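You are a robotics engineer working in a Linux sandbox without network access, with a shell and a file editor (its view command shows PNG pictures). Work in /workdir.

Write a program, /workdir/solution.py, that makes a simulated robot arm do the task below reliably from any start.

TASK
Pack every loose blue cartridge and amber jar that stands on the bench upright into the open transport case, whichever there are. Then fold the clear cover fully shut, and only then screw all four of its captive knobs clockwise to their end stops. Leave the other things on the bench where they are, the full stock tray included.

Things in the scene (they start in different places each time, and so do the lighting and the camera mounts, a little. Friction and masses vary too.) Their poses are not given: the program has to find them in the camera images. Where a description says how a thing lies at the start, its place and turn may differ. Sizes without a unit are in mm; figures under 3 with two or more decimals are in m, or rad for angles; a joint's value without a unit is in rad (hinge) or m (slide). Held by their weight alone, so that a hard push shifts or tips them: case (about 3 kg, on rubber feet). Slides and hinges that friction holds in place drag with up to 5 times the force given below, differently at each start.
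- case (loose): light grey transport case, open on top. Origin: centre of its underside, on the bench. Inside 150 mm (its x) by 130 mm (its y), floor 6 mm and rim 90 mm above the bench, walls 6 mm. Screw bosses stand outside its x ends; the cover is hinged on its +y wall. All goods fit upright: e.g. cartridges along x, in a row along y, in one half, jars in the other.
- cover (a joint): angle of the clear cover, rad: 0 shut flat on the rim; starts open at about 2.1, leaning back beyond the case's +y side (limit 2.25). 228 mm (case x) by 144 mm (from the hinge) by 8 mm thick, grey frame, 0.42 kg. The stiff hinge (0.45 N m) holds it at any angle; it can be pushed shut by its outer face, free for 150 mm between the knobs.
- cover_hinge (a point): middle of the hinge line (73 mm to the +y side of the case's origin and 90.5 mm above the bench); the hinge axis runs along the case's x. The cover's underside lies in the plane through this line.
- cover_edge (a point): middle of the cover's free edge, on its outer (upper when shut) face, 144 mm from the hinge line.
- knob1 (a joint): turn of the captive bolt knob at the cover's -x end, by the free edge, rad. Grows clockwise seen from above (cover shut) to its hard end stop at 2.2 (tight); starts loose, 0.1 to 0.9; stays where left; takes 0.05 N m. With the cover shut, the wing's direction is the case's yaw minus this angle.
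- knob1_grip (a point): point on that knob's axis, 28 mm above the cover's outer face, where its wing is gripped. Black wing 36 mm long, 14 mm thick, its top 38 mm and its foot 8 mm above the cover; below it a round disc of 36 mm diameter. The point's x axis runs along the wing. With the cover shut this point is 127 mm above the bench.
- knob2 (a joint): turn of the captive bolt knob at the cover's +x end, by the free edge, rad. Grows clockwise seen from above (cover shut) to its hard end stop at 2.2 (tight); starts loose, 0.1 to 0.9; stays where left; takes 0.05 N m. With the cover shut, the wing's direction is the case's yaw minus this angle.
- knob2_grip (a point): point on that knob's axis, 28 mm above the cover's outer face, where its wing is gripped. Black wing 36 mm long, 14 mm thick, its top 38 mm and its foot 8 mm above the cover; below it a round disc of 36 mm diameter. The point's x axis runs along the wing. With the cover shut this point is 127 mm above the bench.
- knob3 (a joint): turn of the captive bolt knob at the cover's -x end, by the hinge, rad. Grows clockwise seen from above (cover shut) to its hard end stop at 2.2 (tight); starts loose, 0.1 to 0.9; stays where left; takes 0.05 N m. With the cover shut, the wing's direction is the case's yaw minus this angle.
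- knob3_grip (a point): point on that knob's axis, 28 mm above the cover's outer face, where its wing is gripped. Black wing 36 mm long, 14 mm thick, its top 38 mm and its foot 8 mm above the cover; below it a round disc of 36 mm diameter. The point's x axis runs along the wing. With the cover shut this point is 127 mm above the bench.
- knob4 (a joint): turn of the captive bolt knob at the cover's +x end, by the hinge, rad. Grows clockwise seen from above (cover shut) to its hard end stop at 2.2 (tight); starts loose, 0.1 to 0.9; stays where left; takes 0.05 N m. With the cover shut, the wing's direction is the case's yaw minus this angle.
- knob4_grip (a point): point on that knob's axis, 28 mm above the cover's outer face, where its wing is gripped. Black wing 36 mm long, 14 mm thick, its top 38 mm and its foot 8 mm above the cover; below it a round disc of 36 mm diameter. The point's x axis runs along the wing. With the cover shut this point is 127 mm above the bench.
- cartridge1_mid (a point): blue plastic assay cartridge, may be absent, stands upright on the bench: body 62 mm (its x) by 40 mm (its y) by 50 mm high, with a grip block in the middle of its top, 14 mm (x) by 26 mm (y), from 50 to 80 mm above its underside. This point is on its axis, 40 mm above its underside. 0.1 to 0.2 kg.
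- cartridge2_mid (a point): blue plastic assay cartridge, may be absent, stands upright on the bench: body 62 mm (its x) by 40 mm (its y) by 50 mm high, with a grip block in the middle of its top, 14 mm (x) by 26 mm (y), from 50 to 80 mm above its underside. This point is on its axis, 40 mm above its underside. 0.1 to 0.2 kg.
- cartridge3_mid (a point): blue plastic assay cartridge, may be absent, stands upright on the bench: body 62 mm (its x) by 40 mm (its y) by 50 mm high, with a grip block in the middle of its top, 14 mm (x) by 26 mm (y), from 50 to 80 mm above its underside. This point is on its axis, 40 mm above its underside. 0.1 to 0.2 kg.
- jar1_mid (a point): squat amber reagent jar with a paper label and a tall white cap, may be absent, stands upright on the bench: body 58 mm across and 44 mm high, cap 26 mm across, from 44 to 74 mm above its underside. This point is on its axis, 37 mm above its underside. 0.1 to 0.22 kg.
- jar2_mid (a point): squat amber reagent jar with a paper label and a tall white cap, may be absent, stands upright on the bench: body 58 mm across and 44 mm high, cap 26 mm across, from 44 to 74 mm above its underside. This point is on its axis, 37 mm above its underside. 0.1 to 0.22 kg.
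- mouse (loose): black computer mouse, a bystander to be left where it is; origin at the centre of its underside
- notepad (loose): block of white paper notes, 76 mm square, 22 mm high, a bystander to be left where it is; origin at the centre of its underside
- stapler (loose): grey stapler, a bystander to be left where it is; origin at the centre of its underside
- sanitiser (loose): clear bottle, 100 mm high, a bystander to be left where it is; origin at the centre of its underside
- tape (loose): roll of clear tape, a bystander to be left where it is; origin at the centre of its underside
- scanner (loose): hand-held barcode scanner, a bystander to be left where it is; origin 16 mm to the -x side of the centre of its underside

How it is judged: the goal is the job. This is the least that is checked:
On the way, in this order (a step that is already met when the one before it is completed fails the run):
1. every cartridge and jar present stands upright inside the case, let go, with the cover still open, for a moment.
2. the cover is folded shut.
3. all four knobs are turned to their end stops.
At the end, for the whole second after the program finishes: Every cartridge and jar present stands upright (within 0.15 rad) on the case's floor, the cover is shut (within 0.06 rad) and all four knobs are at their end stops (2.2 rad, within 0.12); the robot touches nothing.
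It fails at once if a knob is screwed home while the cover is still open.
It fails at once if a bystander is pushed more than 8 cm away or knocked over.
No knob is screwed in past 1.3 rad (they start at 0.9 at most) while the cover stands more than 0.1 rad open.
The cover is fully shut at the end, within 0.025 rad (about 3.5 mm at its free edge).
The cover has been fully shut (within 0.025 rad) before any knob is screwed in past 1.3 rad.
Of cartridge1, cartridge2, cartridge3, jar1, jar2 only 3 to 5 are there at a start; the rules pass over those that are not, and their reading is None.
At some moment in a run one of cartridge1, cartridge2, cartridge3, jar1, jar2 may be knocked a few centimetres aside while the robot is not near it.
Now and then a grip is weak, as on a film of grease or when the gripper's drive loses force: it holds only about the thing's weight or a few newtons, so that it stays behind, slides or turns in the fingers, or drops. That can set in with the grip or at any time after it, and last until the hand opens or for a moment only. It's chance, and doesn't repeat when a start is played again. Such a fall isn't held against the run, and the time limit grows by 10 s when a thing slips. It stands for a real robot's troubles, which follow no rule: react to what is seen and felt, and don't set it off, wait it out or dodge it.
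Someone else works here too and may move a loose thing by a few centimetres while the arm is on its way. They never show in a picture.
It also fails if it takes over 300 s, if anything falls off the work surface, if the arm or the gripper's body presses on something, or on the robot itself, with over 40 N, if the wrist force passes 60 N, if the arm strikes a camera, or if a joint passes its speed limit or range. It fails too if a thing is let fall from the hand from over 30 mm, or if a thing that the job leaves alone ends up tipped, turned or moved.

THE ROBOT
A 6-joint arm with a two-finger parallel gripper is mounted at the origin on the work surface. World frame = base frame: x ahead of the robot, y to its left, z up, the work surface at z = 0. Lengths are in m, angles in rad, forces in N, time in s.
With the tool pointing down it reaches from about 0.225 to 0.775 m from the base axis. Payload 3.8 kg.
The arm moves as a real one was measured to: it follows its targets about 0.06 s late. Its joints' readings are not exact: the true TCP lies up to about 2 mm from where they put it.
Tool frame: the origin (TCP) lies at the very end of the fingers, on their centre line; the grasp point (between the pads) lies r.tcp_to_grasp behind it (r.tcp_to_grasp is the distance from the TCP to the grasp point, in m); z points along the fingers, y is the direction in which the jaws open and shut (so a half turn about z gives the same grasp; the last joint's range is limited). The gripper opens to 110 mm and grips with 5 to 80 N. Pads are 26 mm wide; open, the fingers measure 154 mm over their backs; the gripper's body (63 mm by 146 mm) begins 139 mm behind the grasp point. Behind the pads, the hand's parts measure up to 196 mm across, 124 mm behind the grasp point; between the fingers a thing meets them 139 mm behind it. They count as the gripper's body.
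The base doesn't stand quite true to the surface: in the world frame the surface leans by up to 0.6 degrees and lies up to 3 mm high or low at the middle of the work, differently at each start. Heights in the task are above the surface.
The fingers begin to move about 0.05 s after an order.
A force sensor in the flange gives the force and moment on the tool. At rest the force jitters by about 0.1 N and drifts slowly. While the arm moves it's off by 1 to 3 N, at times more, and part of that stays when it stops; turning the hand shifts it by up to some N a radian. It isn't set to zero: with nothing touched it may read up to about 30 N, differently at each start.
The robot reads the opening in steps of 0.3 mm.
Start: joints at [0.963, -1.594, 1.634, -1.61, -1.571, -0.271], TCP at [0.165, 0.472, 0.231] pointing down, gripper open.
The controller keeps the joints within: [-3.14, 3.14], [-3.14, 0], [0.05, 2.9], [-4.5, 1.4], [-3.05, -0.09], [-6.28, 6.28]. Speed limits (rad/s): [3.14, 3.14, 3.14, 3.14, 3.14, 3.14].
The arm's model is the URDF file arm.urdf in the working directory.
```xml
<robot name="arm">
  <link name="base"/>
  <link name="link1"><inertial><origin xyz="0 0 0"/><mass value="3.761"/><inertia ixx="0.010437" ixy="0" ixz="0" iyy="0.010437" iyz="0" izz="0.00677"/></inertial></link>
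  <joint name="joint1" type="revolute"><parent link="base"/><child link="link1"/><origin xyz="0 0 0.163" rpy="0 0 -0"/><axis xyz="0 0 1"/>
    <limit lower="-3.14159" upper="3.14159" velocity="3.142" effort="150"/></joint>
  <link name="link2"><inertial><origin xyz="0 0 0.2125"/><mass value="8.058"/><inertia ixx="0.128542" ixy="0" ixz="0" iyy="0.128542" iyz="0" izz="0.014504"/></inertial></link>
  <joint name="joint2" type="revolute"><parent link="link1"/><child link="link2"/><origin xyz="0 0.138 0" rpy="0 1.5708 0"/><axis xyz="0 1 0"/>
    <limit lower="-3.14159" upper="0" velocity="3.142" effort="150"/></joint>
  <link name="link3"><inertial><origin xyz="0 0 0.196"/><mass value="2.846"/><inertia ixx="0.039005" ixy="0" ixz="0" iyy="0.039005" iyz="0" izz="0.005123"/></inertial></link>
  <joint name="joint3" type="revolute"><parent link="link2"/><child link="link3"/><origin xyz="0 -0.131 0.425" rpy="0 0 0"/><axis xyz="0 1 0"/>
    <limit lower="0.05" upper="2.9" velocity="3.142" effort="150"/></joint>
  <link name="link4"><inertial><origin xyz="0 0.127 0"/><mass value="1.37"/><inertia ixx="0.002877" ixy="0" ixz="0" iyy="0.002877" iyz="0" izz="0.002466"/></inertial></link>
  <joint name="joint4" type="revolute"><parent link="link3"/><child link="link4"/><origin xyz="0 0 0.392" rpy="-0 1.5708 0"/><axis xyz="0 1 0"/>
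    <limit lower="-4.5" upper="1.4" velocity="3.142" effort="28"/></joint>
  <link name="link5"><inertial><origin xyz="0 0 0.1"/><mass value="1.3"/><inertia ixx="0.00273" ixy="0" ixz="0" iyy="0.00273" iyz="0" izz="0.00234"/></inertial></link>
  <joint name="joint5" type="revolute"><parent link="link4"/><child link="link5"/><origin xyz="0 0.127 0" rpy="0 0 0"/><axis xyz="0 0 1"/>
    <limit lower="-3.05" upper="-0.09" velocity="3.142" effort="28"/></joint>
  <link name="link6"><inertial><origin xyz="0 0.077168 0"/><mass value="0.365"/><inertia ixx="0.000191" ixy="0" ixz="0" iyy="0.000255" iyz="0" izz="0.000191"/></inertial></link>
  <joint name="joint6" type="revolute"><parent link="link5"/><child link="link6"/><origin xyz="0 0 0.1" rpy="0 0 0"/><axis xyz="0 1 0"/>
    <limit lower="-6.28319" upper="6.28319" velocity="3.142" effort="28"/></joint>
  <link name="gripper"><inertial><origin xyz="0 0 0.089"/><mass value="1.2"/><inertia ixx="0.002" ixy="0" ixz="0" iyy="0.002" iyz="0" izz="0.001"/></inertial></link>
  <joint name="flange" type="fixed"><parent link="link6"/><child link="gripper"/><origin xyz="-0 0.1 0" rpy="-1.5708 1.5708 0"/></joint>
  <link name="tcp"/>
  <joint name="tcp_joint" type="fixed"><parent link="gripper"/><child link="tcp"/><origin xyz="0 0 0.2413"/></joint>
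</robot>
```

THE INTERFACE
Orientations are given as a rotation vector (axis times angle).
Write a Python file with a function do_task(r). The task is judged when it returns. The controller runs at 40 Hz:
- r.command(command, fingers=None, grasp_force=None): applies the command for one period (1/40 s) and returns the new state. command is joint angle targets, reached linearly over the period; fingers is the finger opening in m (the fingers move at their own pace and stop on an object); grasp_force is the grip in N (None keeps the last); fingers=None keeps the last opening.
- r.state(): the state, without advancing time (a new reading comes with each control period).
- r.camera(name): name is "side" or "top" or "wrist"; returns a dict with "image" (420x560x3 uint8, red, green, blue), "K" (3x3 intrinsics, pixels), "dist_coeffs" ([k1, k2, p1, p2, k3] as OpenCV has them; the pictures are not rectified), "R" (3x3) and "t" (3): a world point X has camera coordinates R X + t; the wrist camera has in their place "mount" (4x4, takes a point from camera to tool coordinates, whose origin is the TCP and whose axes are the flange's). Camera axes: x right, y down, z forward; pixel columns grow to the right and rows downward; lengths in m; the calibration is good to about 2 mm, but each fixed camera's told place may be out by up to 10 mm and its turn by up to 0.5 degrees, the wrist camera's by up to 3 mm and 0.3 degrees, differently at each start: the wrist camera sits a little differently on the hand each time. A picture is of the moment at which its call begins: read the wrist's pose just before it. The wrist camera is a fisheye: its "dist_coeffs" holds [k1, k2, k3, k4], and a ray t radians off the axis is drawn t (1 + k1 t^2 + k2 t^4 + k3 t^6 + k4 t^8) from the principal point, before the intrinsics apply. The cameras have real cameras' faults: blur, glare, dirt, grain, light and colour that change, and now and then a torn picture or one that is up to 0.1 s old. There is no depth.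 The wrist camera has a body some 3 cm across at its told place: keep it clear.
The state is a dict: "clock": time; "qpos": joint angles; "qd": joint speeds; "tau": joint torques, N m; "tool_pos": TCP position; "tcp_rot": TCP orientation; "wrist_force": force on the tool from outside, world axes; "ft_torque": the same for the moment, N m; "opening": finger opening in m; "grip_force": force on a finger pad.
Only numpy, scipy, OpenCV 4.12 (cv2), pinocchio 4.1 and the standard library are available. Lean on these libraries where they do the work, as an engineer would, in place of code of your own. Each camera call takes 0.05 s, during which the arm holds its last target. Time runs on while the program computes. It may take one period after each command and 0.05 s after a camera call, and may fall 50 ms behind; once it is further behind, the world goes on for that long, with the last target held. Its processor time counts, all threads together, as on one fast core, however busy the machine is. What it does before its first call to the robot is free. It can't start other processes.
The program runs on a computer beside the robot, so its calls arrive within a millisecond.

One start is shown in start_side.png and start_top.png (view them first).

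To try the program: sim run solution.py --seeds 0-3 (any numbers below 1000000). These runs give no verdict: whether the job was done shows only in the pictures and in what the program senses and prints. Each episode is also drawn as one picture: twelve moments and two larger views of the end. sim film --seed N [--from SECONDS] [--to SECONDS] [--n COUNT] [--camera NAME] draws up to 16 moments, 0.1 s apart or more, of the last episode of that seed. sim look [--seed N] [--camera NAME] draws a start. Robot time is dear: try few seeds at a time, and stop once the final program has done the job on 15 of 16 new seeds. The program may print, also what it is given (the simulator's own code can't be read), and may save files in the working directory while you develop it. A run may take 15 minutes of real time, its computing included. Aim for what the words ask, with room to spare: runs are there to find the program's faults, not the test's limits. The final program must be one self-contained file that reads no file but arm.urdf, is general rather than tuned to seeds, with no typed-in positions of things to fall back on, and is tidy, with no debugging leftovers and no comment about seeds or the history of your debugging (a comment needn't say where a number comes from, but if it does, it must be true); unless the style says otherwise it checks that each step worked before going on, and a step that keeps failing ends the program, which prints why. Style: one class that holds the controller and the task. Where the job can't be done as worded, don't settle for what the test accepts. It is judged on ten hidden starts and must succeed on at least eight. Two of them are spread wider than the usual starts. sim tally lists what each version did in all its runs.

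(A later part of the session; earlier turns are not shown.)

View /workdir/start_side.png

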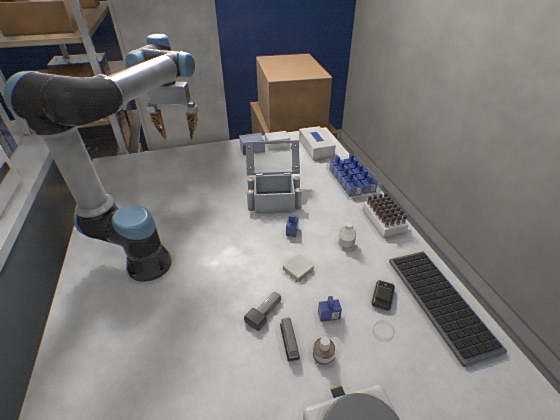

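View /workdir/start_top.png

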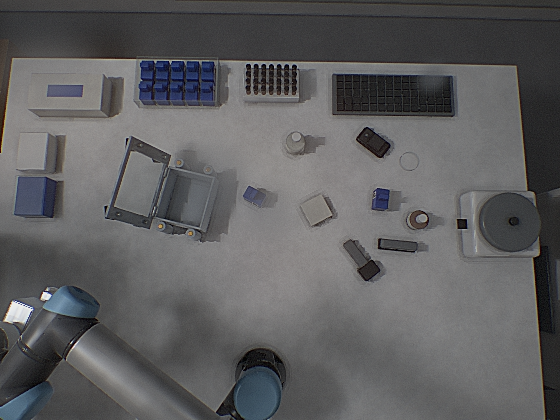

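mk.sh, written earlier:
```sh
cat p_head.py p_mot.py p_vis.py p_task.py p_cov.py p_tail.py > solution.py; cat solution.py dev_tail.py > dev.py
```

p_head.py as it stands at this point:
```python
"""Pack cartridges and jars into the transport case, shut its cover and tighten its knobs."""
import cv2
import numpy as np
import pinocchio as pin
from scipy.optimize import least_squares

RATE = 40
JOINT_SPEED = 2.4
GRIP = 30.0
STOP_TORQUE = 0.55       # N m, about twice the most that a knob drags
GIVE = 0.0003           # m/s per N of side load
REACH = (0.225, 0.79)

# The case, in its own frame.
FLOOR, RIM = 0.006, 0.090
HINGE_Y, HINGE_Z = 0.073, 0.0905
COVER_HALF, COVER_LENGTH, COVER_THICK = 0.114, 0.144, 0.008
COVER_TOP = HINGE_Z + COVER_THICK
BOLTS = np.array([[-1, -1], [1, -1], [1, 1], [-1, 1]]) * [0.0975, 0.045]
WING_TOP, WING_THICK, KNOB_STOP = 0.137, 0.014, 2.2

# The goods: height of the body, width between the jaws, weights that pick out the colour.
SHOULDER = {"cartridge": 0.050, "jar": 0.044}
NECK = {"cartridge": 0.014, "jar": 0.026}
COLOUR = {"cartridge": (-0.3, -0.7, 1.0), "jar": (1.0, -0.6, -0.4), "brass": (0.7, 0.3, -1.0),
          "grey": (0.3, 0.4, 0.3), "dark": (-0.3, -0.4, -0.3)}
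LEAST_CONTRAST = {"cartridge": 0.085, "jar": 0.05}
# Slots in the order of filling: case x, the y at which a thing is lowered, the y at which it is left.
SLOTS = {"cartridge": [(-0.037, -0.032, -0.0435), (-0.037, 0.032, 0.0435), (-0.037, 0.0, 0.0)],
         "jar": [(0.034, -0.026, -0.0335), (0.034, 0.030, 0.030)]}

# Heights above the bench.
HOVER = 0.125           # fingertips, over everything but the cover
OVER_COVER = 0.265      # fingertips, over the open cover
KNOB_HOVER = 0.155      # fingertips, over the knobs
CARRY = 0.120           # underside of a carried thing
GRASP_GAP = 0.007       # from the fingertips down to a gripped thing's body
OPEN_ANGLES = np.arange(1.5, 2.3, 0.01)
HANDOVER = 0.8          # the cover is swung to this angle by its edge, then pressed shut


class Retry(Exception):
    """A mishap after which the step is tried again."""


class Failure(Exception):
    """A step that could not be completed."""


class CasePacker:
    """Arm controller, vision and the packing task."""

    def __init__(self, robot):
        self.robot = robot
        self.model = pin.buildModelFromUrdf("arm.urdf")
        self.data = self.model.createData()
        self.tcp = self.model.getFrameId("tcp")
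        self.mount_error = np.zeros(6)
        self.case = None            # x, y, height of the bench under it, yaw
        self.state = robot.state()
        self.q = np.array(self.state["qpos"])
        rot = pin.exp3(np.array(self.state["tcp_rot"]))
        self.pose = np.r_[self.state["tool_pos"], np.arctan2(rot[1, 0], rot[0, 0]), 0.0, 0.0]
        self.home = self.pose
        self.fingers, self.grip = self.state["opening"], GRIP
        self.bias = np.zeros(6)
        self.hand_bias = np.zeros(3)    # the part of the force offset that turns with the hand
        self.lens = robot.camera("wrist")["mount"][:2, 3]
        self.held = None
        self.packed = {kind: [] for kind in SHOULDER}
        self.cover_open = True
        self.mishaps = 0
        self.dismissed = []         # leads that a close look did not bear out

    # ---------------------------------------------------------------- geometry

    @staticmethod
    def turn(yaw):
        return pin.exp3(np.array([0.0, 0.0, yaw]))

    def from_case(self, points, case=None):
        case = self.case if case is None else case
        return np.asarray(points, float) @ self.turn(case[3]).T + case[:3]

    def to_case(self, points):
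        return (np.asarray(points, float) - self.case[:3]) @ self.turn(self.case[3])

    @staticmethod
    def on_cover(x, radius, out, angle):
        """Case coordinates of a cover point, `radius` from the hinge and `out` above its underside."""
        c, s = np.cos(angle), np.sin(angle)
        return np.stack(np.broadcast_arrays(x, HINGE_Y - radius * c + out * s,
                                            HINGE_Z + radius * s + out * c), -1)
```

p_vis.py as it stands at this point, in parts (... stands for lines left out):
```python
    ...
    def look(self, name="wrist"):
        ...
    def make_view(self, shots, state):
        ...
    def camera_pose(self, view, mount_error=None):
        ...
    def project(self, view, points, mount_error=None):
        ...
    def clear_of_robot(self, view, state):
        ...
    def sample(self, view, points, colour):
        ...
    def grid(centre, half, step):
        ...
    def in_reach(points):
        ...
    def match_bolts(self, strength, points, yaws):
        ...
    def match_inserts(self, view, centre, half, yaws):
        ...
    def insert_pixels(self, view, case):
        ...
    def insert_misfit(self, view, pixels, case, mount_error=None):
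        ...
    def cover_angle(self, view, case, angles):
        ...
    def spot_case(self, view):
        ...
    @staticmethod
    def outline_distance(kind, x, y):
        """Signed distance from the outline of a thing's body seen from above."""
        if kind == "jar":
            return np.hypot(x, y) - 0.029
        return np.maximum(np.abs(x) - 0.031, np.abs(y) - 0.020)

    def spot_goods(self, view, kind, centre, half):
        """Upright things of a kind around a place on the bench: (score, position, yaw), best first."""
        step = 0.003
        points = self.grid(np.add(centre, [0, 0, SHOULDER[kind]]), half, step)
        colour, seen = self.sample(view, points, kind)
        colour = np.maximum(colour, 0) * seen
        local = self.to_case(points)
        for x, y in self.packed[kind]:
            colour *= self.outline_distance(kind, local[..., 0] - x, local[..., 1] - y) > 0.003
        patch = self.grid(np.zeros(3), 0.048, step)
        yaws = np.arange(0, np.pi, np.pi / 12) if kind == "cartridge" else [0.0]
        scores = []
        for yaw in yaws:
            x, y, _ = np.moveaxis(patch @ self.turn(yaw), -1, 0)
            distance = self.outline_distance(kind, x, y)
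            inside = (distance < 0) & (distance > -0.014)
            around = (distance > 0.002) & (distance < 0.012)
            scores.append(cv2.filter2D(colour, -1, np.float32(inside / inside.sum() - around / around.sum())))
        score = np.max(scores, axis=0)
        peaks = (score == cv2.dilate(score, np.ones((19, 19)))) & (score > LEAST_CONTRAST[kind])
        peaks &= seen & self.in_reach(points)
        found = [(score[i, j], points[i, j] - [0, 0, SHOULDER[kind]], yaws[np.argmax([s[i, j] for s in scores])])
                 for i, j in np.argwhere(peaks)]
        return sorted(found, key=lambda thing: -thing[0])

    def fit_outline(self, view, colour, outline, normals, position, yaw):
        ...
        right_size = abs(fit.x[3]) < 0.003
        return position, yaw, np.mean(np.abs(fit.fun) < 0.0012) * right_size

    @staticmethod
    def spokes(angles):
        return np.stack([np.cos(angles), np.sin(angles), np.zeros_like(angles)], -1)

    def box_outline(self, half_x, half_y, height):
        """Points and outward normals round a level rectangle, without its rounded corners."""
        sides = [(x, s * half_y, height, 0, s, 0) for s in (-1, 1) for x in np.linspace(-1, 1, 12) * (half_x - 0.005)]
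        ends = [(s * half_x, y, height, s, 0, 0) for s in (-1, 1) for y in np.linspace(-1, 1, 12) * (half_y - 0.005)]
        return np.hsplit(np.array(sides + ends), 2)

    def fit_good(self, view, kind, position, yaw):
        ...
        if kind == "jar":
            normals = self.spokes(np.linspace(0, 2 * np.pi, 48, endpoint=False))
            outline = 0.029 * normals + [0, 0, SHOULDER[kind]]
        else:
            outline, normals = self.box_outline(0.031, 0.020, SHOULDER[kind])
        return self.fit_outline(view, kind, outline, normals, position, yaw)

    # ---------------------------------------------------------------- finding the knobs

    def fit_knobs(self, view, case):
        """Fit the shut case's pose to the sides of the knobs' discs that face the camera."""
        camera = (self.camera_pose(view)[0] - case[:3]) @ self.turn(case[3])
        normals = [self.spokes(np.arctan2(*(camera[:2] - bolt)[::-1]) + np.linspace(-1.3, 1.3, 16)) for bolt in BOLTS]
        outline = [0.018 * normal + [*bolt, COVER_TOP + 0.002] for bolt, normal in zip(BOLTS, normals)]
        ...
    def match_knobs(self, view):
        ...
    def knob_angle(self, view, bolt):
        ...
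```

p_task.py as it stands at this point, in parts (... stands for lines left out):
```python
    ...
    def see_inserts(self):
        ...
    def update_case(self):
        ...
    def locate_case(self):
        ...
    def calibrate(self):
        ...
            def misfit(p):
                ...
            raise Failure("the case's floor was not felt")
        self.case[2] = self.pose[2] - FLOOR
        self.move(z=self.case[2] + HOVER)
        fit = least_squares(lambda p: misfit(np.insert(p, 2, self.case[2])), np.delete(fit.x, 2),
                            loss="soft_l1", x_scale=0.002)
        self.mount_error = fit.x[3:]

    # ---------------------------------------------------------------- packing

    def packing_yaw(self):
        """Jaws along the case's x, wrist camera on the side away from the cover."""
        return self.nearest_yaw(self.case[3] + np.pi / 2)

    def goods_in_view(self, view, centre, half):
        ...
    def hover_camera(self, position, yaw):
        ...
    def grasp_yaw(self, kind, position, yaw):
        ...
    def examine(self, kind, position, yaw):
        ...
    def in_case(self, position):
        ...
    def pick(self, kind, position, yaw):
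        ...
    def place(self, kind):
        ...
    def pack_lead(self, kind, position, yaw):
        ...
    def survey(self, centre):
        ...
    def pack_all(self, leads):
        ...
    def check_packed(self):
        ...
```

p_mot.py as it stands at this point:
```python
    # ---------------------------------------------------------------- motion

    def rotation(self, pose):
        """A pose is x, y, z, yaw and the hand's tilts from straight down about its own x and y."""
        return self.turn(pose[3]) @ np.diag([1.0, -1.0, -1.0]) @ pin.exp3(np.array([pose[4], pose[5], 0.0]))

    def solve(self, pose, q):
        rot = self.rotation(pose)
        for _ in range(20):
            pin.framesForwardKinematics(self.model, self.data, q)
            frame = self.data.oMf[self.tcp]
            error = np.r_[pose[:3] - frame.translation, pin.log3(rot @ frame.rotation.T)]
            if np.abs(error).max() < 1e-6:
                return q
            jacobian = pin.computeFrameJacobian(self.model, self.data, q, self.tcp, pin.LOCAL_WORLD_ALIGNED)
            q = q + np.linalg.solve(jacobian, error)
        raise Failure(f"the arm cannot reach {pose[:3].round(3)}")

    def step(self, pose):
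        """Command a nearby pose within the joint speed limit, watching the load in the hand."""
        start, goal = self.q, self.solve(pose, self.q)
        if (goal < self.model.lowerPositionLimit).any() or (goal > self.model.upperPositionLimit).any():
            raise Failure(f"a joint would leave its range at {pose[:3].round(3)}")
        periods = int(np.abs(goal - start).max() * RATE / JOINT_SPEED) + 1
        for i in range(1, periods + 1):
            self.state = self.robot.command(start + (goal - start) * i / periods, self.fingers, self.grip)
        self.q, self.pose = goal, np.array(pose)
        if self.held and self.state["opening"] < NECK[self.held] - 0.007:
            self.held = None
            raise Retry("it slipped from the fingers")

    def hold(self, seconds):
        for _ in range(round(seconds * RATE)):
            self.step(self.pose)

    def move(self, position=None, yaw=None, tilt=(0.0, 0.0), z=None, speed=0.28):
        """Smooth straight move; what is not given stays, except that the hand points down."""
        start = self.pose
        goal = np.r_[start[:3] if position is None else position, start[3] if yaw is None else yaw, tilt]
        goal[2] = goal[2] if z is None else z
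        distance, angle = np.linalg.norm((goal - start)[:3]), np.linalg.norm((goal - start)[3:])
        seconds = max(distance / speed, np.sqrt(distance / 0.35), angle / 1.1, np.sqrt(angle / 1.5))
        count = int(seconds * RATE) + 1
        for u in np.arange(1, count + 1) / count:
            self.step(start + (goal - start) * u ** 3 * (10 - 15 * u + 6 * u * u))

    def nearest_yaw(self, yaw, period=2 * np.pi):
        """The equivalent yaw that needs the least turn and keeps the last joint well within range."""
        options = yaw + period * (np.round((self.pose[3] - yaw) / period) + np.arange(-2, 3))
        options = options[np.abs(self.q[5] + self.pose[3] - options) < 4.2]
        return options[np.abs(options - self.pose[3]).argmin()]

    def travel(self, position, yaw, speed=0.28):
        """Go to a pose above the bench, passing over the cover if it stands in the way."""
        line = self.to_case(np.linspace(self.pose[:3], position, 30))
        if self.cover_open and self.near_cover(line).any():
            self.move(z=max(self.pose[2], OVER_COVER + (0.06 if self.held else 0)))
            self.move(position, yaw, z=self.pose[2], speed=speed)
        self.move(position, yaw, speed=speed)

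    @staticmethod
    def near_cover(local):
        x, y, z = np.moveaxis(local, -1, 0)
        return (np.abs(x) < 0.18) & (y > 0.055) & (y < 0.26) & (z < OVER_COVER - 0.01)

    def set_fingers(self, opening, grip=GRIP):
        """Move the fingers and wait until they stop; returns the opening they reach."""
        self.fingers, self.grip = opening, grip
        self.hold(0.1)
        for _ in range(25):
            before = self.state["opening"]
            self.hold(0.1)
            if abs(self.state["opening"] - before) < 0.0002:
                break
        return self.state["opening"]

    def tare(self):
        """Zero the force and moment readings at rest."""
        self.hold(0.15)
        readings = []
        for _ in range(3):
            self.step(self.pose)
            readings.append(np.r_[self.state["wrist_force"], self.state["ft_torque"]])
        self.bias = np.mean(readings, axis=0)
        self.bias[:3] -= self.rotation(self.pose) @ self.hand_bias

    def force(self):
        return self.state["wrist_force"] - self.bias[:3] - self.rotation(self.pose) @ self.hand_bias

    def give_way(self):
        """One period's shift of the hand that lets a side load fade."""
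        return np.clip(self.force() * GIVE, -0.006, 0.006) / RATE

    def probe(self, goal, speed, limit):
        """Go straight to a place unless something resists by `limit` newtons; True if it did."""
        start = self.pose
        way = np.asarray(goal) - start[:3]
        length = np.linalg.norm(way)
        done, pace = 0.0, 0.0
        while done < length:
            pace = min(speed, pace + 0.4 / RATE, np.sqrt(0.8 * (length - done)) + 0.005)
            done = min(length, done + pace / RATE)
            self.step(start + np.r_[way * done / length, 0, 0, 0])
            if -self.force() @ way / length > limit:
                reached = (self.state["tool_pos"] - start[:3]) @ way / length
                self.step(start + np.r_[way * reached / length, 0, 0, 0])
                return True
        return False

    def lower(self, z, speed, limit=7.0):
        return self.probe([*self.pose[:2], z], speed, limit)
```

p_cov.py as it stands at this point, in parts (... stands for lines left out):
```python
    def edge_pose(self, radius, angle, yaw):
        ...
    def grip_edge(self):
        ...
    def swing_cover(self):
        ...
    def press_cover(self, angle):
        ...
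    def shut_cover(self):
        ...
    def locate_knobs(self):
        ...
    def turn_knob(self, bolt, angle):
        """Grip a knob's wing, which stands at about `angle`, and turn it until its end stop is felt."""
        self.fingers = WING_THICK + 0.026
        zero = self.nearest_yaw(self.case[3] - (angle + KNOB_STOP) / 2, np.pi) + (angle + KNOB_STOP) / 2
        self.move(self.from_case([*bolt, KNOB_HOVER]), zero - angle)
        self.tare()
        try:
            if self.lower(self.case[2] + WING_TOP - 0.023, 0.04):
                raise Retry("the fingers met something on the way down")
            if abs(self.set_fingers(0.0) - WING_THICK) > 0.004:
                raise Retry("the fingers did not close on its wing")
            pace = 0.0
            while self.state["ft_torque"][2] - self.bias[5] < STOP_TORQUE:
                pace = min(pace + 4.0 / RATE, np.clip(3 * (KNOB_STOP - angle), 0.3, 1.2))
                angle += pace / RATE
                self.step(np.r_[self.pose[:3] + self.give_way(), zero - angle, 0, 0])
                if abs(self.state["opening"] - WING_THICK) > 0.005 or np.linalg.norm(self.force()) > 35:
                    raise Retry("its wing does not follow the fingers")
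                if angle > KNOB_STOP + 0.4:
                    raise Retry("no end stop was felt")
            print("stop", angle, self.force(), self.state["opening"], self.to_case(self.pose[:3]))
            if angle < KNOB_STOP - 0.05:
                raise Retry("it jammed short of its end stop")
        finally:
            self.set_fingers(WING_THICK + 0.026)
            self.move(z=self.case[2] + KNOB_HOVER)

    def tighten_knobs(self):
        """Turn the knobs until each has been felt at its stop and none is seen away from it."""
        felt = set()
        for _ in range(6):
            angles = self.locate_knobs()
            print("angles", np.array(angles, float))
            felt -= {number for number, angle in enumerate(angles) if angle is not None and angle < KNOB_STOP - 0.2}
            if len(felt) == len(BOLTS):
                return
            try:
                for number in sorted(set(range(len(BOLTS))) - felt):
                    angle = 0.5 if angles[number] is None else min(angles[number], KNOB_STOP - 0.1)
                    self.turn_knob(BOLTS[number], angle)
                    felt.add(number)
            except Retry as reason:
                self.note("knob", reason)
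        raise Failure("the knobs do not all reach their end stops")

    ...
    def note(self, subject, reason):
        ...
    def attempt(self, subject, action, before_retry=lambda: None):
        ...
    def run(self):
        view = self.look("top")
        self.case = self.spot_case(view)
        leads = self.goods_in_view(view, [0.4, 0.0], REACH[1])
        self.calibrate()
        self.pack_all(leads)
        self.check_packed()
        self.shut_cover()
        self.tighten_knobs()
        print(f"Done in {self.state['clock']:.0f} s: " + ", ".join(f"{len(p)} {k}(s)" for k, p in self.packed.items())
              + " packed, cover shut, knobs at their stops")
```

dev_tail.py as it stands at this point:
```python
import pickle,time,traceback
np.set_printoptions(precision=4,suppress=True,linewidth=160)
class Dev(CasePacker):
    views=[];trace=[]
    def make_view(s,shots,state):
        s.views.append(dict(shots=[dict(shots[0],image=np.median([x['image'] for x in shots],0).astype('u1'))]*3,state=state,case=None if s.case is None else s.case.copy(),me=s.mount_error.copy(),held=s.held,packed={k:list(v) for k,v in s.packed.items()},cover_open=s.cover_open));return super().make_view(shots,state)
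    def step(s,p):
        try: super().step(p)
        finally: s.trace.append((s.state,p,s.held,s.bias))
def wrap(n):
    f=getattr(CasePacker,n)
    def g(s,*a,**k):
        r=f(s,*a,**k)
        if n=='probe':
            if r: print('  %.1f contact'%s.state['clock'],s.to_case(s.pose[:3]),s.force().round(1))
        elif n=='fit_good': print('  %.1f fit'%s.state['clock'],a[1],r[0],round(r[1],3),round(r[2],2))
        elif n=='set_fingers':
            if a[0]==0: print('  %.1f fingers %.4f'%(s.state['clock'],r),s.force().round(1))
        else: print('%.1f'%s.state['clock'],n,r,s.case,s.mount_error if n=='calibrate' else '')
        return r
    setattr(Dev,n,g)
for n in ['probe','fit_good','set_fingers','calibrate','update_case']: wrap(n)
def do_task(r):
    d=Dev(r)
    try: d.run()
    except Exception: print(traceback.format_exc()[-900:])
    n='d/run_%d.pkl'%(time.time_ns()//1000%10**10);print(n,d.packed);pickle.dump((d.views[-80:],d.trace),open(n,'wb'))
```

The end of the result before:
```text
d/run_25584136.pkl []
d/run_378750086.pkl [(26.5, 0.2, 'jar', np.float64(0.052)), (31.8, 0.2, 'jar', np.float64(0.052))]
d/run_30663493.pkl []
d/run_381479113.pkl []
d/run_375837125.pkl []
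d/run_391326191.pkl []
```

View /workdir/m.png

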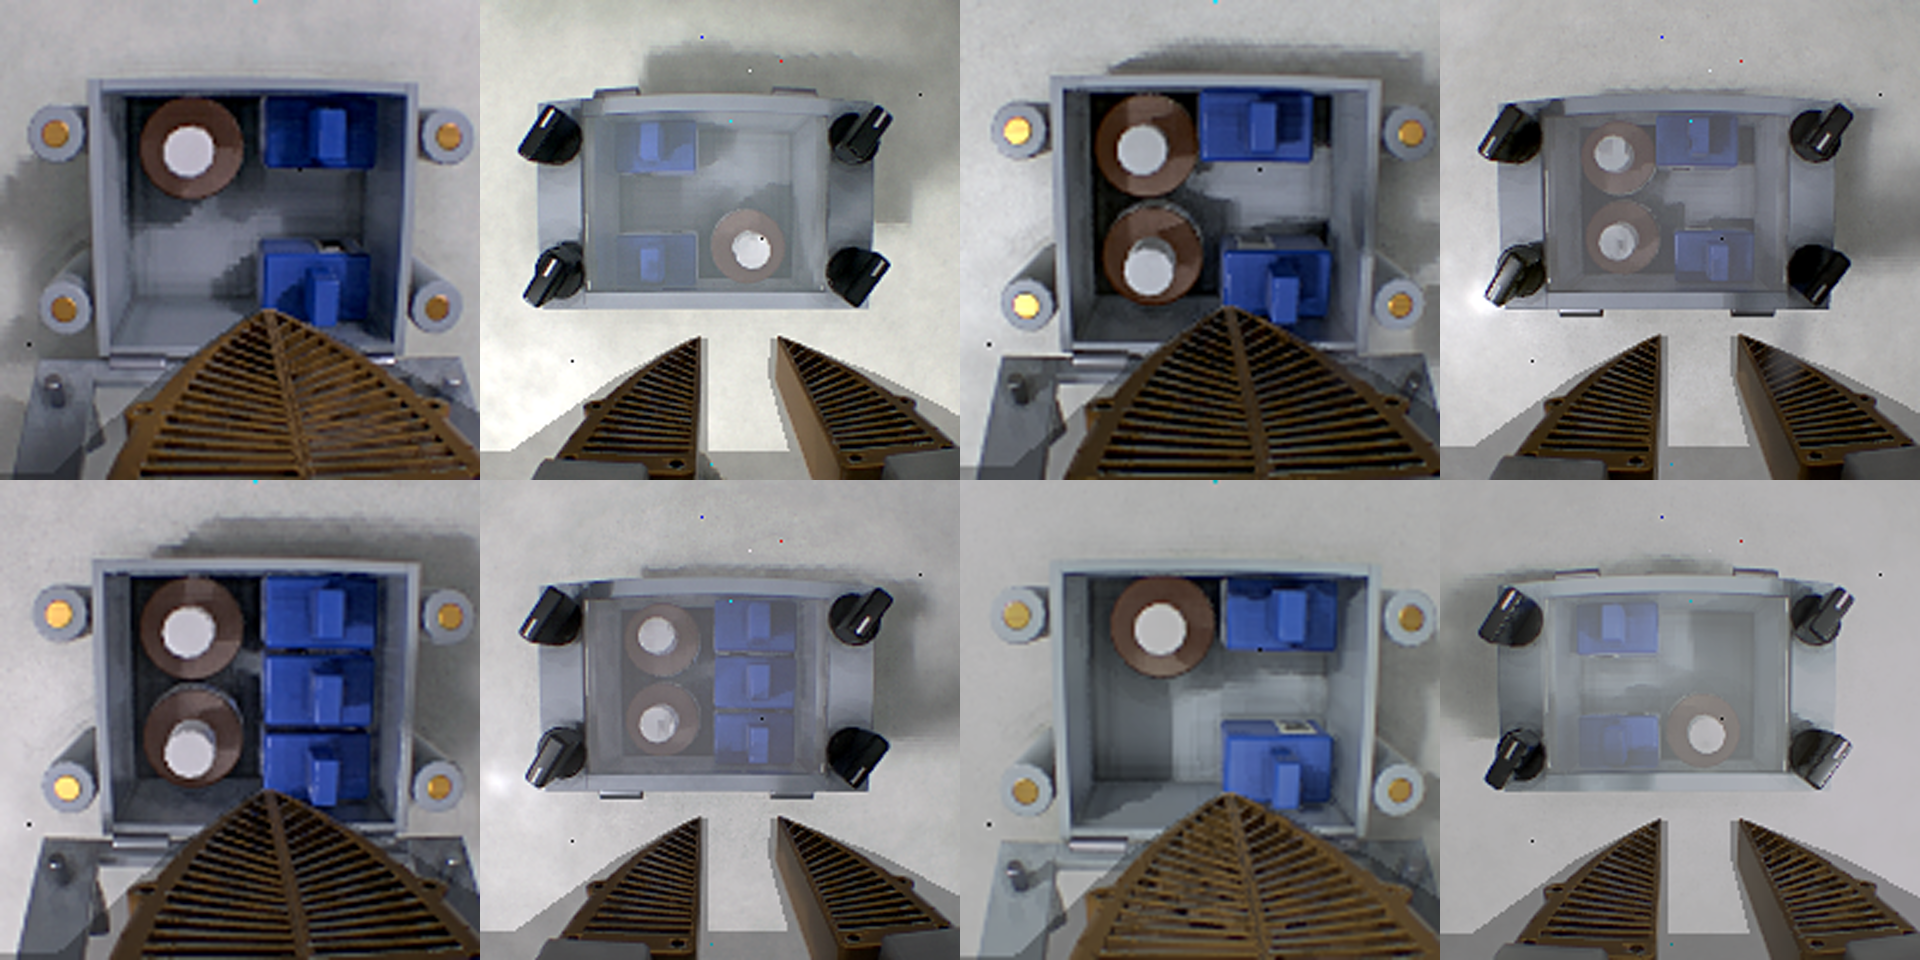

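```bash
cd /workdir; python3 - <<'E'
s=open('p_head.py').read()
i=s.index("# Slots in the order");j=s.index("# Heights above")
s=s[:i]+'''# Places in the case, in the order of filling. The outer cartridges go first and close to the walls,
# which leaves the widest gap for the middle one.
SLOTS = {("cartridge", 0): (-0.037, -0.0435), ("cartridge", 1): (-0.037, 0.0435), ("cartridge", 2): (-0.037, 0.0),
         ("jar", 0): (0.034, -0.0335), ("jar", 1): (0.034, 0.0335)}

'''+s[j:]
s=s.replace("self.packed = {kind: [] for kind in SHOULDER}","self.packed = {}            # slot: x, y and yaw, in the case's frame, of the thing that belongs in it")
s=s.replace("STOP_TORQUE = 0.55       # N m, about twice the most that a knob drags","STOP_RISE = 0.22        # N m of extra moment within 0.1 rad that marks a knob's end stop")
s=s.replace("FLOOR, RIM =","INSIDE = np.array([0.075, 0.065])\nFLOOR, RIM =").replace("CARRY = 0.120","CARRY = 0.118")
s=s.replace('''class Failure(''','''class Blocked(Retry):
    """Something is in the way of a slot."""


class Failure(''')
open('p_head.py','w').write(s)

s=open('p_vis.py').read()
i=s.index("    @staticmethod\n    def outline_distance");j=s.index("    def spot_goods(")
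s=s[:i]+'''    @staticmethod
    def outline_distance(kind, points, pose):
        """Signed distance of points from the outline, seen from above, of a body at x, y, yaw."""
        dx, dy = points[..., 0] - pose[0], points[..., 1] - pose[1]
        if kind == "jar":
            return np.hypot(dx, dy) - 0.029
        c, s = np.cos(pose[2]), np.sin(pose[2])
        return np.maximum(np.abs(c * dx + s * dy) - 0.031, np.abs(c * dy - s * dx) - 0.020)

'''+s[j:]
s=s.replace('''        for x, y in self.packed[kind]:
            colour *= self.outline_distance(kind, local[..., 0] - x, local[..., 1] - y) > 0.003
''','''        for slot, pose in self.packed.items():
            colour *= self.outline_distance(slot[0], local, pose) > 0.003
''')
s=s.replace('''            x, y, _ = np.moveaxis(patch @ self.turn(yaw), -1, 0)
            distance = self.outline_distance(kind, x, y)
''','''            distance = self.outline_distance(kind, patch, (0, 0, yaw))
''')
s=s.replace('"""Upright things of a kind around a place on the bench: (score, position, yaw), best first."""','"""Things of a kind around a place, other than the packed ones: (score, position, yaw), best first."""')
i=s.index("    def box_outline(");j=s.index("    # ---------------------------------------------------------------- finding the knobs")
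s=s[:i]+'''    def body_outline(self, kind):
        """Points and outward normals round the top of a thing's body."""
        if kind == "jar":
            normals = self.spokes(np.linspace(0, 2 * np.pi, 48, endpoint=False))
            return 0.029 * normals + [0, 0, SHOULDER[kind]], normals
        sides = [(x, s * 0.020, SHOULDER[kind], 0, s, 0) for s in (-1, 1) for x in np.linspace(-0.027, 0.027, 14)]
        ends = [(s * 0.031, y, SHOULDER[kind], s, 0, 0) for s in (-1, 1) for y in np.linspace(-0.016, 0.016, 10)]
        return np.hsplit(np.array(sides + ends), 2)

    def fit_good(self, view, kind, position, yaw):
        """Fit an upright thing's body in a picture from straight above it."""
        return self.fit_outline(view, kind, *self.body_outline(kind), position, yaw)

'''+s[j:]
open('p_vis.py','w').write(s)

s=open('p_task.py').read()
i=s.index("    # ---------------------------------------------------------------- packing")
s=s[:i]+'''    # ---------------------------------------------------------------- handling one thing

    def packing_yaw(self):
        """Jaws along the case's x, wrist camera on the side away from the cover."""
        return self.nearest_yaw(self.case[3] + np.pi / 2)

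    def in_case(self, position):
        return (np.abs(self.to_case(position)[:2]) < INSIDE).all()

    def hover_camera(self, position, yaw, height):
        """Put the wrist camera straight above a place, with the hand clear of the cover."""
        position = np.array([*position[:2], self.case[2] + height])
        options = sorted((self.nearest_yaw(yaw + k * np.pi / 2) for k in range(4)),
                         key=lambda option: abs(np.sin(option - yaw)) * 2 + abs(option - self.pose[3]))
        for option in options:
            place = position - self.rotation([0, 0, 0, option, 0, 0]) @ [*self.lens, 0]
            if self.in_reach(place) and not self.near_cover(self.to_case(place)):
                break
        self.travel(place, option)

    def grasp_yaw(self, kind, position, yaw):
        """Across a cartridge's grip block; for a jar, whichever way keeps the fingers off the case's walls."""
        if kind == "cartridge":
            return yaw + np.pi / 2
        x, y, _ = np.abs(self.to_case(position))
        by_end_wall = 0.038 < x < 0.17 and y < (x - 0.01 if self.in_case(position) else 0.1)
        return self.case[3] + (0 if by_end_wall else np.pi / 2)

    def examine(self, kind, position, yaw):
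        """Position and yaw of the upright thing at or near a lead, from close up; None if there is none."""
        self.fingers = NECK[kind] + (0.012 if self.in_case(position) else 0.02)
        height, misfits = HOVER, 0
        for _ in range(6):
            self.hover_camera(position, self.grasp_yaw(kind, position, yaw), height)
            view = self.look()
            below = np.array([*self.camera_pose(view)[0][:2], self.case[2]])
            spots = self.spot_goods(view, kind, below, 0.13)
            if not spots:
                return None
            score, position, yaw = min(spots, key=lambda s: np.linalg.norm(s[1] - below) - 0.3 * s[0])
            position[2] += FLOOR * self.in_case(position)
            fitted, fitted_yaw, share = self.fit_good(view, kind, position, yaw)
            if np.linalg.norm((position - below)[:2]) > 0.015:
                continue
            if share > (0.6 if self.in_case(position) else 0.78):
                return fitted, fitted_yaw
            misfits += 1
            if score < 1.5 * LEAST_CONTRAST[kind] or misfits == 2:
                break
            height += 0.05
        if score > 2 * LEAST_CONTRAST[kind]:
            raise Failure(f"the {kind} at {position[:2].round(2)} does not stand upright")
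        return None

    def pick(self, kind, position, yaw):
        """Grip a thing by its neck and lift it to carrying height."""
        grasp = position + [0, 0, SHOULDER[kind] + GRASP_GAP]
        self.fingers = NECK[kind] + (0.012 if self.in_case(position) else 0.02)
        self.travel([*position[:2], self.case[2] + HOVER],
                    self.nearest_yaw(self.grasp_yaw(kind, position, yaw), np.pi))
        spots = self.spot_goods(self.look(), kind, position, 0.09)
        if not self.in_case(position) and not any(np.linalg.norm(spot[1] - position) < 0.009 for spot in spots):
            raise Retry("it has been moved")
        self.tare()
        if self.lower(grasp[2], 0.06) and self.pose[2] > grasp[2] + 0.004:
            raise Retry("the fingers met something on the way down")
        if not -0.006 < self.set_fingers(0.0) - NECK[kind] < 0.001:
            raise Retry("the fingers did not close on its neck")
        self.held, self.taken_from = kind, self.pose
        for z in (grasp[2] + 0.015, self.case[2] + CARRY + SHOULDER[kind] + GRASP_GAP):
            self.move(z=z)
            if self.state["grip_force"] < GRIP / 2:
                raise Retry("the grip is weak")

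    def set_down(self, z):
        """Lower the held thing until it stands on something near fingertip height `z`, and let go."""
        self.tare()
        if not self.lower(z - 0.012, 0.015, 4.5):
            raise Retry("nothing was felt under it")
        self.let_go()

    def let_go(self):
        self.held = None
        self.set_fingers(max(self.fingers, self.state["opening"] + 0.014))

    def put_back(self):
        """Return the held thing to where it was taken from."""
        if np.linalg.norm(self.pose[:2] - self.taken_from[:2]) > 0.002:
            self.move(z=self.case[2] + CARRY + SHOULDER[self.held] + GRASP_GAP)
            self.travel([*self.taken_from[:2], self.pose[2]], self.taken_from[3])
        self.tare()
        if self.lower(self.taken_from[2] + 0.005, 0.06):
            self.move(z=self.pose[2] + 0.003)
        self.set_down(self.taken_from[2])

    def clearance(self, kind, places, others):
        """Least gap between a thing set square at each of `places` and the given packed things."""
        outline = self.body_outline(kind)[0][:, :2] + np.reshape(places, (-1, 1, 2))
        gaps = [self.outline_distance(slot[0], outline, self.packed[slot]).min(axis=1) for slot in others]
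        return np.min(gaps + [np.ones(len(outline))], axis=0)

    def entry(self, slot):
        """The place near a slot where a thing goes down with the most room all round."""
        shifts = self.grid(np.zeros(3), 0.012, 0.001).reshape(-1, 3)[:, :2]
        places = shifts + SLOTS[slot]
        to_walls = (INSIDE - np.abs(places) - self.body_outline(slot[0])[0][:, :2].max(axis=0)).min(axis=1)
        room = np.minimum(to_walls, self.clearance(slot[0], places, self.packed))
        return places[np.argmax(np.minimum(room, 0.009) - 0.2 * np.linalg.norm(shifts, axis=1))]

    def place(self, slot):
        """Lower the held thing into the case, slide it to its slot and let go of it on the floor."""
        hang = SHOULDER[slot[0]] + GRASP_GAP
        above = lambda place, height: self.from_case([*place, height + hang])
        entry = self.entry(slot)
        self.travel(above(entry, CARRY), self.packing_yaw())
        if not self.update_case():
            self.locate_case()
        self.move(above(entry, CARRY), self.packing_yaw())
        self.tare()
        if self.probe(above(entry, FLOOR + 0.009), 0.05, 7.0):
            # A thing that has slid down in the fingers meets the floor early, but not this early.
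            if self.to_case(self.pose[:3])[2] - hang > FLOOR + 0.03:
                raise Blocked("its slot is blocked")
            self.move(z=self.pose[2] + 0.005)
        self.tare()
        self.probe([*above(SLOTS[slot], 0)[:2], self.pose[2]], 0.02, 3.5)
        self.set_down(above(SLOTS[slot], FLOOR)[2])
        self.packed[slot] = (*self.to_case(self.pose[:3])[:2], 0.0)
        self.move(z=self.case[2] + HOVER)

    # ---------------------------------------------------------------- packing

    def free_slots(self, kind):
        slots = [slot for slot in SLOTS if slot[0] == kind and slot not in self.packed]
        if not slots:
            raise Failure(f"there is no room for another {kind}")
        return slots

    def register(self, slot, position, yaw):
        self.packed[slot] = (*self.to_case(position)[:2], yaw - self.case[3])

    def packed_lead(self, slot):
        """Strike a thing off the packed ones, giving the lead to it."""
        x, y, yaw = self.packed.pop(slot)
        return slot[0], self.from_case([x, y, FLOOR]), yaw + self.case[3]

    def intrudes(self, slot):
        return any(self.clearance(other[0], SLOTS[other], [slot])[0] < 0.0015 for other in SLOTS if other != slot)

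    def transfer(self, slot, position, yaw):
        """Move an upright thing to a slot. After a mishap the hand ends up empty, and leads to it are returned."""
        kind = slot[0]
        try:
            self.pick(kind, position, yaw)
            self.place(slot)
            return []
        except Retry as reason:
            self.note(kind, reason)
            self.untidy |= isinstance(reason, Blocked)
        try:
            if self.held:
                self.put_back()
        except Retry as reason:
            self.note(kind, reason)
        self.let_go()
        self.move(z=max(self.pose[2], self.case[2] + HOVER))
        below = np.r_[self.pose[:2], self.case[2]]
        spots = self.spot_goods(self.look(), kind, below, 0.25)
        return [(kind, below, yaw)] + [(kind, *spot[1:]) for spot in spots[:3]]

    def tidy_case(self):
        """Measure the packed things anew and move any that stands in another's slot back to its own."""
        self.untidy = False
        self.fingers = 0.0
        self.locate_case()
        for slot in list(self.packed):
            found = self.examine(*self.packed_lead(slot))
            if found is not None and self.in_case(found[0]):
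                self.register(slot, *found)
        leads = []
        for slot in list(self.packed):
            if not leads and self.intrudes(slot):
                leads += self.transfer(slot, *self.packed_lead(slot)[1:])
        return leads

    def pack_lead(self, kind, position, yaw):
        """Pack the thing at a lead; returns any new leads."""
        found = self.examine(kind, position, yaw)
        if found is None:
            self.dismissed.append((kind, position))
            return []
        slots = self.free_slots(kind)
        if not self.in_case(found[0]):
            return self.transfer(slots[0], *found)
        slot = min(slots, key=lambda other: np.linalg.norm(self.to_case(found[0])[:2] - SLOTS[other]))
        self.register(slot, *found)
        return self.transfer(slot, *self.packed_lead(slot)[1:]) if self.intrudes(slot) else []

    def goods_in_view(self, view, centre, half):
        """Leads (kind, position, yaw) to the goods that seem to stand outside the case."""
        return [(kind, position, yaw) for kind in SHOULDER
                for _, position, yaw in self.spot_goods(view, kind, [*centre[:2], self.case[2]], half)[:6]
                if (np.abs(self.to_case(position)[:2]) > INSIDE + [0.03, 0.015]).any()]

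    def survey(self, centre):
        """Leads to goods still on the bench, from the wrist camera above `centre` and the top camera."""
        self.fingers = 0.0
        self.travel([*centre[:2], OVER_COVER], self.packing_yaw())
        leads = self.goods_in_view(self.look(), centre, 0.4)
        self.travel([*self.home[:2], OVER_COVER], self.pose[3])
        leads += self.goods_in_view(self.look("top"), [0.4, 0.0], REACH[1])
        return [lead for lead in leads if not any(
            kind == lead[0] and np.linalg.norm(position - lead[1]) < 0.02 for kind, position in self.dismissed)]

    def pack_all(self, leads):
        """Follow the leads, nearest first, until a survey finds the bench clear."""
        centre = np.median([lead[1] for lead in leads] or [self.case[:3]], axis=0)
        for _ in range(4):
            while leads:
                lead = min(leads, key=lambda other: np.linalg.norm(other[1] - self.case[:3]))
                leads = [other for other in leads
                         if other[0] != lead[0] or np.linalg.norm(other[1] - lead[1]) > 0.03]
                leads += self.pack_lead(*lead)
                if self.untidy:
                    leads += self.tidy_case()
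            leads = self.survey(centre)
            if not leads:
                return
        raise Failure("goods keep turning up on the bench")

    def check_packed(self):
        """Check from above that the case holds every thing that was put into it."""
        self.locate_case()
        view = self.look()
        for slot in list(self.packed):
            kind, position, _ = self.packed_lead(slot)
            spots = [spot for spot in self.spot_goods(view, kind, position, 0.12) if self.in_case(spot[1])]
            if not spots:
                raise Failure(f"a packed {kind} is not seen in the case")
            print("check", slot, spots[0][0], self.to_case(spots[0][1]))
            self.register(slot, *spots[0][1:])
'''
open('p_task.py','w').write(s)

s=open('p_head.py').read()
s=s.replace("        self.held = None\n","        self.held = self.taken_from = None\n        self.untidy = False         # a packed thing may have been shifted\n")
open('p_head.py','w').write(s)

s=open('p_cov.py').read()
i=s.index("            pace = 0.0\n            while self.state[\"ft_torque\"]");j=s.index("        finally:\n            self.set_fingers(WING")
s=s[:i]+'''            # The moment reading drifts as the hand turns, so the stop is told by a sharp rise.
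            pace, moments = 0.0, []
            while True:
                pace = min(pace + 4.0 / RATE, np.clip(3 * (KNOB_STOP - angle), 0.3, 1.2))
                angle += pace / RATE
                self.step(np.r_[self.pose[:3] + self.give_way(), zero - angle, 0, 0])
                moments = [(a, m) for a, m in moments if a > angle - 0.1] + [(angle, self.state["ft_torque"][2])]
                if abs(self.state["opening"] - WING_THICK) > 0.005 or np.linalg.norm(self.force()) > 35:
                    raise Retry("its wing does not follow the fingers")
                if angle > KNOB_STOP and moments[-1][1] - min(m for _, m in moments) > STOP_RISE:
                    break
                if angle > KNOB_STOP + 0.3:
                    raise Retry("no end stop was felt")
            print("stop", round(angle, 3), self.state["opening"], self.to_case(self.pose[:3]))
'''+s[j:]
s=s.replace("min(angles[number], KNOB_STOP - 0.1)","min(angles[number], KNOB_STOP - 0.2)")
s=s.replace('''", ".join(f"{len(p)} {k}(s)" for k, p in self.packed.items())
              + " packed, cover shut, knobs at their stops")''','''f"{len(self.packed)} things packed, cover shut, knobs at their stops")''').replace(''' s: " + f"{len''',''' s: {len''')
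open('p_cov.py','w').write(s)
s=open('p_mot.py').read()
s=s.replace("NECK[self.held] - 0.007","NECK[self.held] - 0.008")
s=s.replace('''            readings.append(np.r_[self.state["wrist_force"], self.state["ft_torque"]])
        self.bias = np.mean(readings, axis=0)
        self.bias[:3] -= self.rotation(self.pose) @ self.hand_bias''','''            readings.append(self.state["wrist_force"])
        self.bias = np.mean(readings, axis=0) - self.rotation(self.pose) @ self.hand_bias''').replace("self.bias[:3]","self.bias").replace("force and moment readings","force reading")
open('p_mot.py','w').write(s)
s=open('p_head.py').read()
s=s.replace("self.bias = np.zeros(6)","self.bias = np.zeros(3)")
open('p_head.py','w').write(s)
s=open('dev_tail.py').read()
s=s.replace("{k:list(v) for k,v in s.packed.items()}","dict(s.packed)").replace("print(n,d.packed)","print(n)")
s=s.replace("        else: print('%.1f'%s.state","        elif n=='update_case' and r: pass\n        else: print('%.1f'%s.state").replace("if a[0]==0: print","if 0: print")
open('dev_tail.py','w').write(s)
E
sh mk.sh; rm d/run_*
# fault injection for development: misplace packed things so that they block later slots
cat dev.py > inj1.py; cat >> inj1.py <<'E'
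_pl=Dev.place; done=set()
def place(s,slot):
    if slot[1]==0 and slot not in done:
        done.add(slot); old=SLOTS[slot]
        SLOTS[slot]=(-0.03,-0.022) if slot[0]=='cartridge' else (0.040,-0.012)
        try: _pl(s,slot)
        finally: SLOTS[slot]=old
        s.packed[slot]=(*old,0.)
    else: _pl(s,slot)
Dev.place=place
E
sim run inj1.py --seeds 22,6
```

```text
seed 22: ran (179.57 s, 1.02 s of it while the program computed)
  peaks (forces smoothed over 0.04 s; joint_speed as a share of its limit): {'wrist_N': 24.12, 'joint_speed': 0.76}
  printed:
      10.2 contact [0.     0.     0.0052] [-1.6  0.   8.2]
    10.8 calibrate None [ 0.4574  0.2093 -0.0027  0.0831] [ 0.0003 -0.0012 -0.     -0.0002  0.0002 -0.0002]
      12.0 fit jar [ 0.6508 -0.0567 -0.0027] 0.0 1.0
      20.8 contact [ 0.04   -0.012   0.0567] [-3.5 -0.2 14.4]
      23.0 fit cartridge [ 0.5646 -0.1361 -0.0027] 0.698 1.0
      32.1 contact [-0.03   -0.022   0.0627] [-2.6  2.1 10.5]
      34.7 fit cartridge [ 0.6204 -0.2152 -0.0027] 2.154 1.0
      44.4 contact [-0.037   0.0435  0.0624] [-2.3 -2.5 11.4]
      47.5 fit cartridge [ 0.6282 -0.33   -0.0027] 2.821 1.0
      54.6 contact [-0.037   0.      0.1414] [-4.9  6.2 32.4]
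    54.6 s, cartridge: its slot is blocked
      59.9 contact [ 0.1267 -0.5514  0.0566] [-1.3  1.3 10.6]
      64.7 fit jar [0.4983 0.2    0.0033] 0.0 1.0
      66.6 fit jar [0.4984 0.1999 0.0033] 0.0 1.0
      68.4 fit cartridge [0.4291 0.185  0.0033] 0.089 1.0
      71.6 fit cartridge [0.4286 0.1847 0.0033] 0.086 1.0
      72.5 fit cartridge [0.4169 0.2519 0.0033] 0.082 0.58
      73.3 fit cartridge [0.417  0.2487 0.0033] 0.077 0.96
      83.5 contact [ 0.034  -0.0335  0.0568] [-1.1  2.9  9.6]
      92.2 contact [-0.037  -0.0435  0.0627] [-2.6 -0.6 11.9]
      95.0 fit cartridge [ 0.6283 -0.3302 -0.0027] 2.822 1.0
      104.6 contact [-0.037   0.      0.0621] [-3.6 -0.8 13.8]
      107.5 fit jar [ 0.5193 -0.3578 -0.0027] 0.0 1.0
      117.5 contact [0.034  0.0335 0.0553] [-5.2 -0.9 15.5]
    check ('cartridge', 1) 0.31945148 [-0.0371  0.0426  0.006 ]
    check ('jar', 0) 0.093757786 [ 0.034  -0.0335  0.006 ]
    check ('cartridge', 0) 0.3640364 [-0.037  -0.0435  0.006 ]
    check ('cartridge', 2) 0.373521 [-0.034  -0.0002  0.006 ]
    check ('jar', 1) 0.08202814 [0.034  0.0335 0.006 ]
    gap -0.0008090097784438227 5.143588210503748 [-9.0489  1.3366 21.721 ]
    knobs [-0.0008 -0.0002  0.      0.0018] 0.890625
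    angles [0.92 0.84 0.12 0.8 ]
    stop 2.275 0.012728 [-0.0984 -0.0454  0.1141]
    stop 2.278 0.012728 [ 0.0981 -0.0451  0.1138]
    stop 2.255 0.012431999999999999 [0.0987 0.0453 0.1138]
    stop 2.268 0.012431999999999999 [-0.0978  0.045   0.114 ]
    knobs [-0.0002 -0.0002  0.     -0.003 ] 0.828125
    angles [2.22 2.22 2.22 2.22]
    Done in 178 s: 5 things packed, cover shut, knobs at their stops
    d/run_947983404.pkl
seed 6: ran (171.2 s, 0.72 s of it while the program computed)
  peaks (forces smoothed over 0.04 s; joint_speed as a share of its limit): {'wrist_N': 20.82, 'joint_speed': 0.71}; upsets: ['cartridge1 knocked at 21.8 s']
  printed:
      10.6 contact [0.     0.     0.0049] [-2.   0.5  7.9]
    11.2 calibrate None [ 0.5494  0.1521  0.0016 -0.0566] [ 0.0012 -0.0006  0.0021  0.0016 -0.0024 -0.0001]
      12.2 fit cartridge [ 0.554  -0.0416  0.0016] 2.359 1.0
      20.3 contact [-0.03   -0.022   0.0638] [ 0.2 -1.1  7.3]
      22.1 fit jar [ 0.6772 -0.0083  0.0016] 0.0 0.92
      30.5 contact [ 0.04   -0.012   0.0578] [-1.8  0.3 10.5]
      33.4 fit cartridge [ 0.5267 -0.1489  0.0016] 1.148 0.94
      34.3 fit cartridge [ 0.5272 -0.1483  0.0016] 1.157 0.98
      43.7 contact [-0.037   0.0435  0.0639] [-0.2  2.4  8.3]
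      46.4 fit jar [ 0.4958 -0.3221  0.0016] 0.0 0.96
      53.5 contact [0.034  0.0305 0.1306] [ 1.   4.2 13.4]
    53.5 s, jar: its slot is blocked
      58.4 contact [-0.0259 -0.4766  0.0533] [-0.1  0.2 10.1]
      63.0 fit cartridge [0.5174 0.1323 0.0076] -0.058 0.92
      66.3 fit cartridge [0.5177 0.1324 0.0076] -0.058 0.96
      67.1 fit jar [0.5878 0.1377 0.0076] 0.0 0.98
      69.0 fit jar [0.5877 0.1377 0.0076] 0.0 0.92
      70.8 fit cartridge [0.5146 0.1975 0.0076] -0.056 0.81
      81.3 contact [-0.037  -0.0435  0.0628] [2.5 0.5 6.4]
      92.2 contact [ 0.034  -0.0335  0.0567] [-0. -3.  8.]
      94.7 fit jar [ 0.4956 -0.322   0.0016] 0.0 0.88
      104.2 contact [0.034  0.0335 0.0574] [-2.6  0.3  9.4]
      107.6 fit cartridge [ 0.5286 -0.4706  0.0016] 0.772 1.0
      117.3 contact [-0.037  -0.      0.0639] [-0.4  1.4  4.8]
    check ('cartridge', 1) 0.17519861 [-0.0373  0.0432  0.006 ]
    check ('cartridge', 0) 0.18425867 [-0.0368 -0.0465  0.006 ]
    check ('jar', 0) 0.10466558 [ 0.034  -0.0335  0.006 ]
    check ('jar', 1) 0.11463182 [0.034  0.0335 0.006 ]
    check ('cartridge', 2) 0.19214347 [-0.037 -0.     0.006]
    gap -0.0028237237075080385 4.0014041165548 [-6.9476  1.9946 20.0847]
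    knobs [ 0.0001 -0.0004  0.     -0.0036] 0.796875
    angles [0.6  0.7  0.66 0.38]
    stop 2.278 0.012136 [-0.0979 -0.0449  0.114 ]
    stop 2.303 0.012136 [ 0.0986 -0.0444  0.1139]
    stop 2.285 0.012136 [0.099  0.0459 0.1138]
    stop 2.275 0.012136 [-0.0973  0.0454  0.114 ]
    knobs [ 0.0006  0.0007  0.     -0.0072] 0.734375
    angles [2.22 2.2  2.18 2.18]
    Done in 170 s: 5 things packed, cover shut, knobs at their stops
    d/run_955205922.pkl
seed 6 drawn, picture: /workdir/pics/film_27_6.png
seed 22 drawn, picture: /workdir/pics/film_27_22.png
2 run
```

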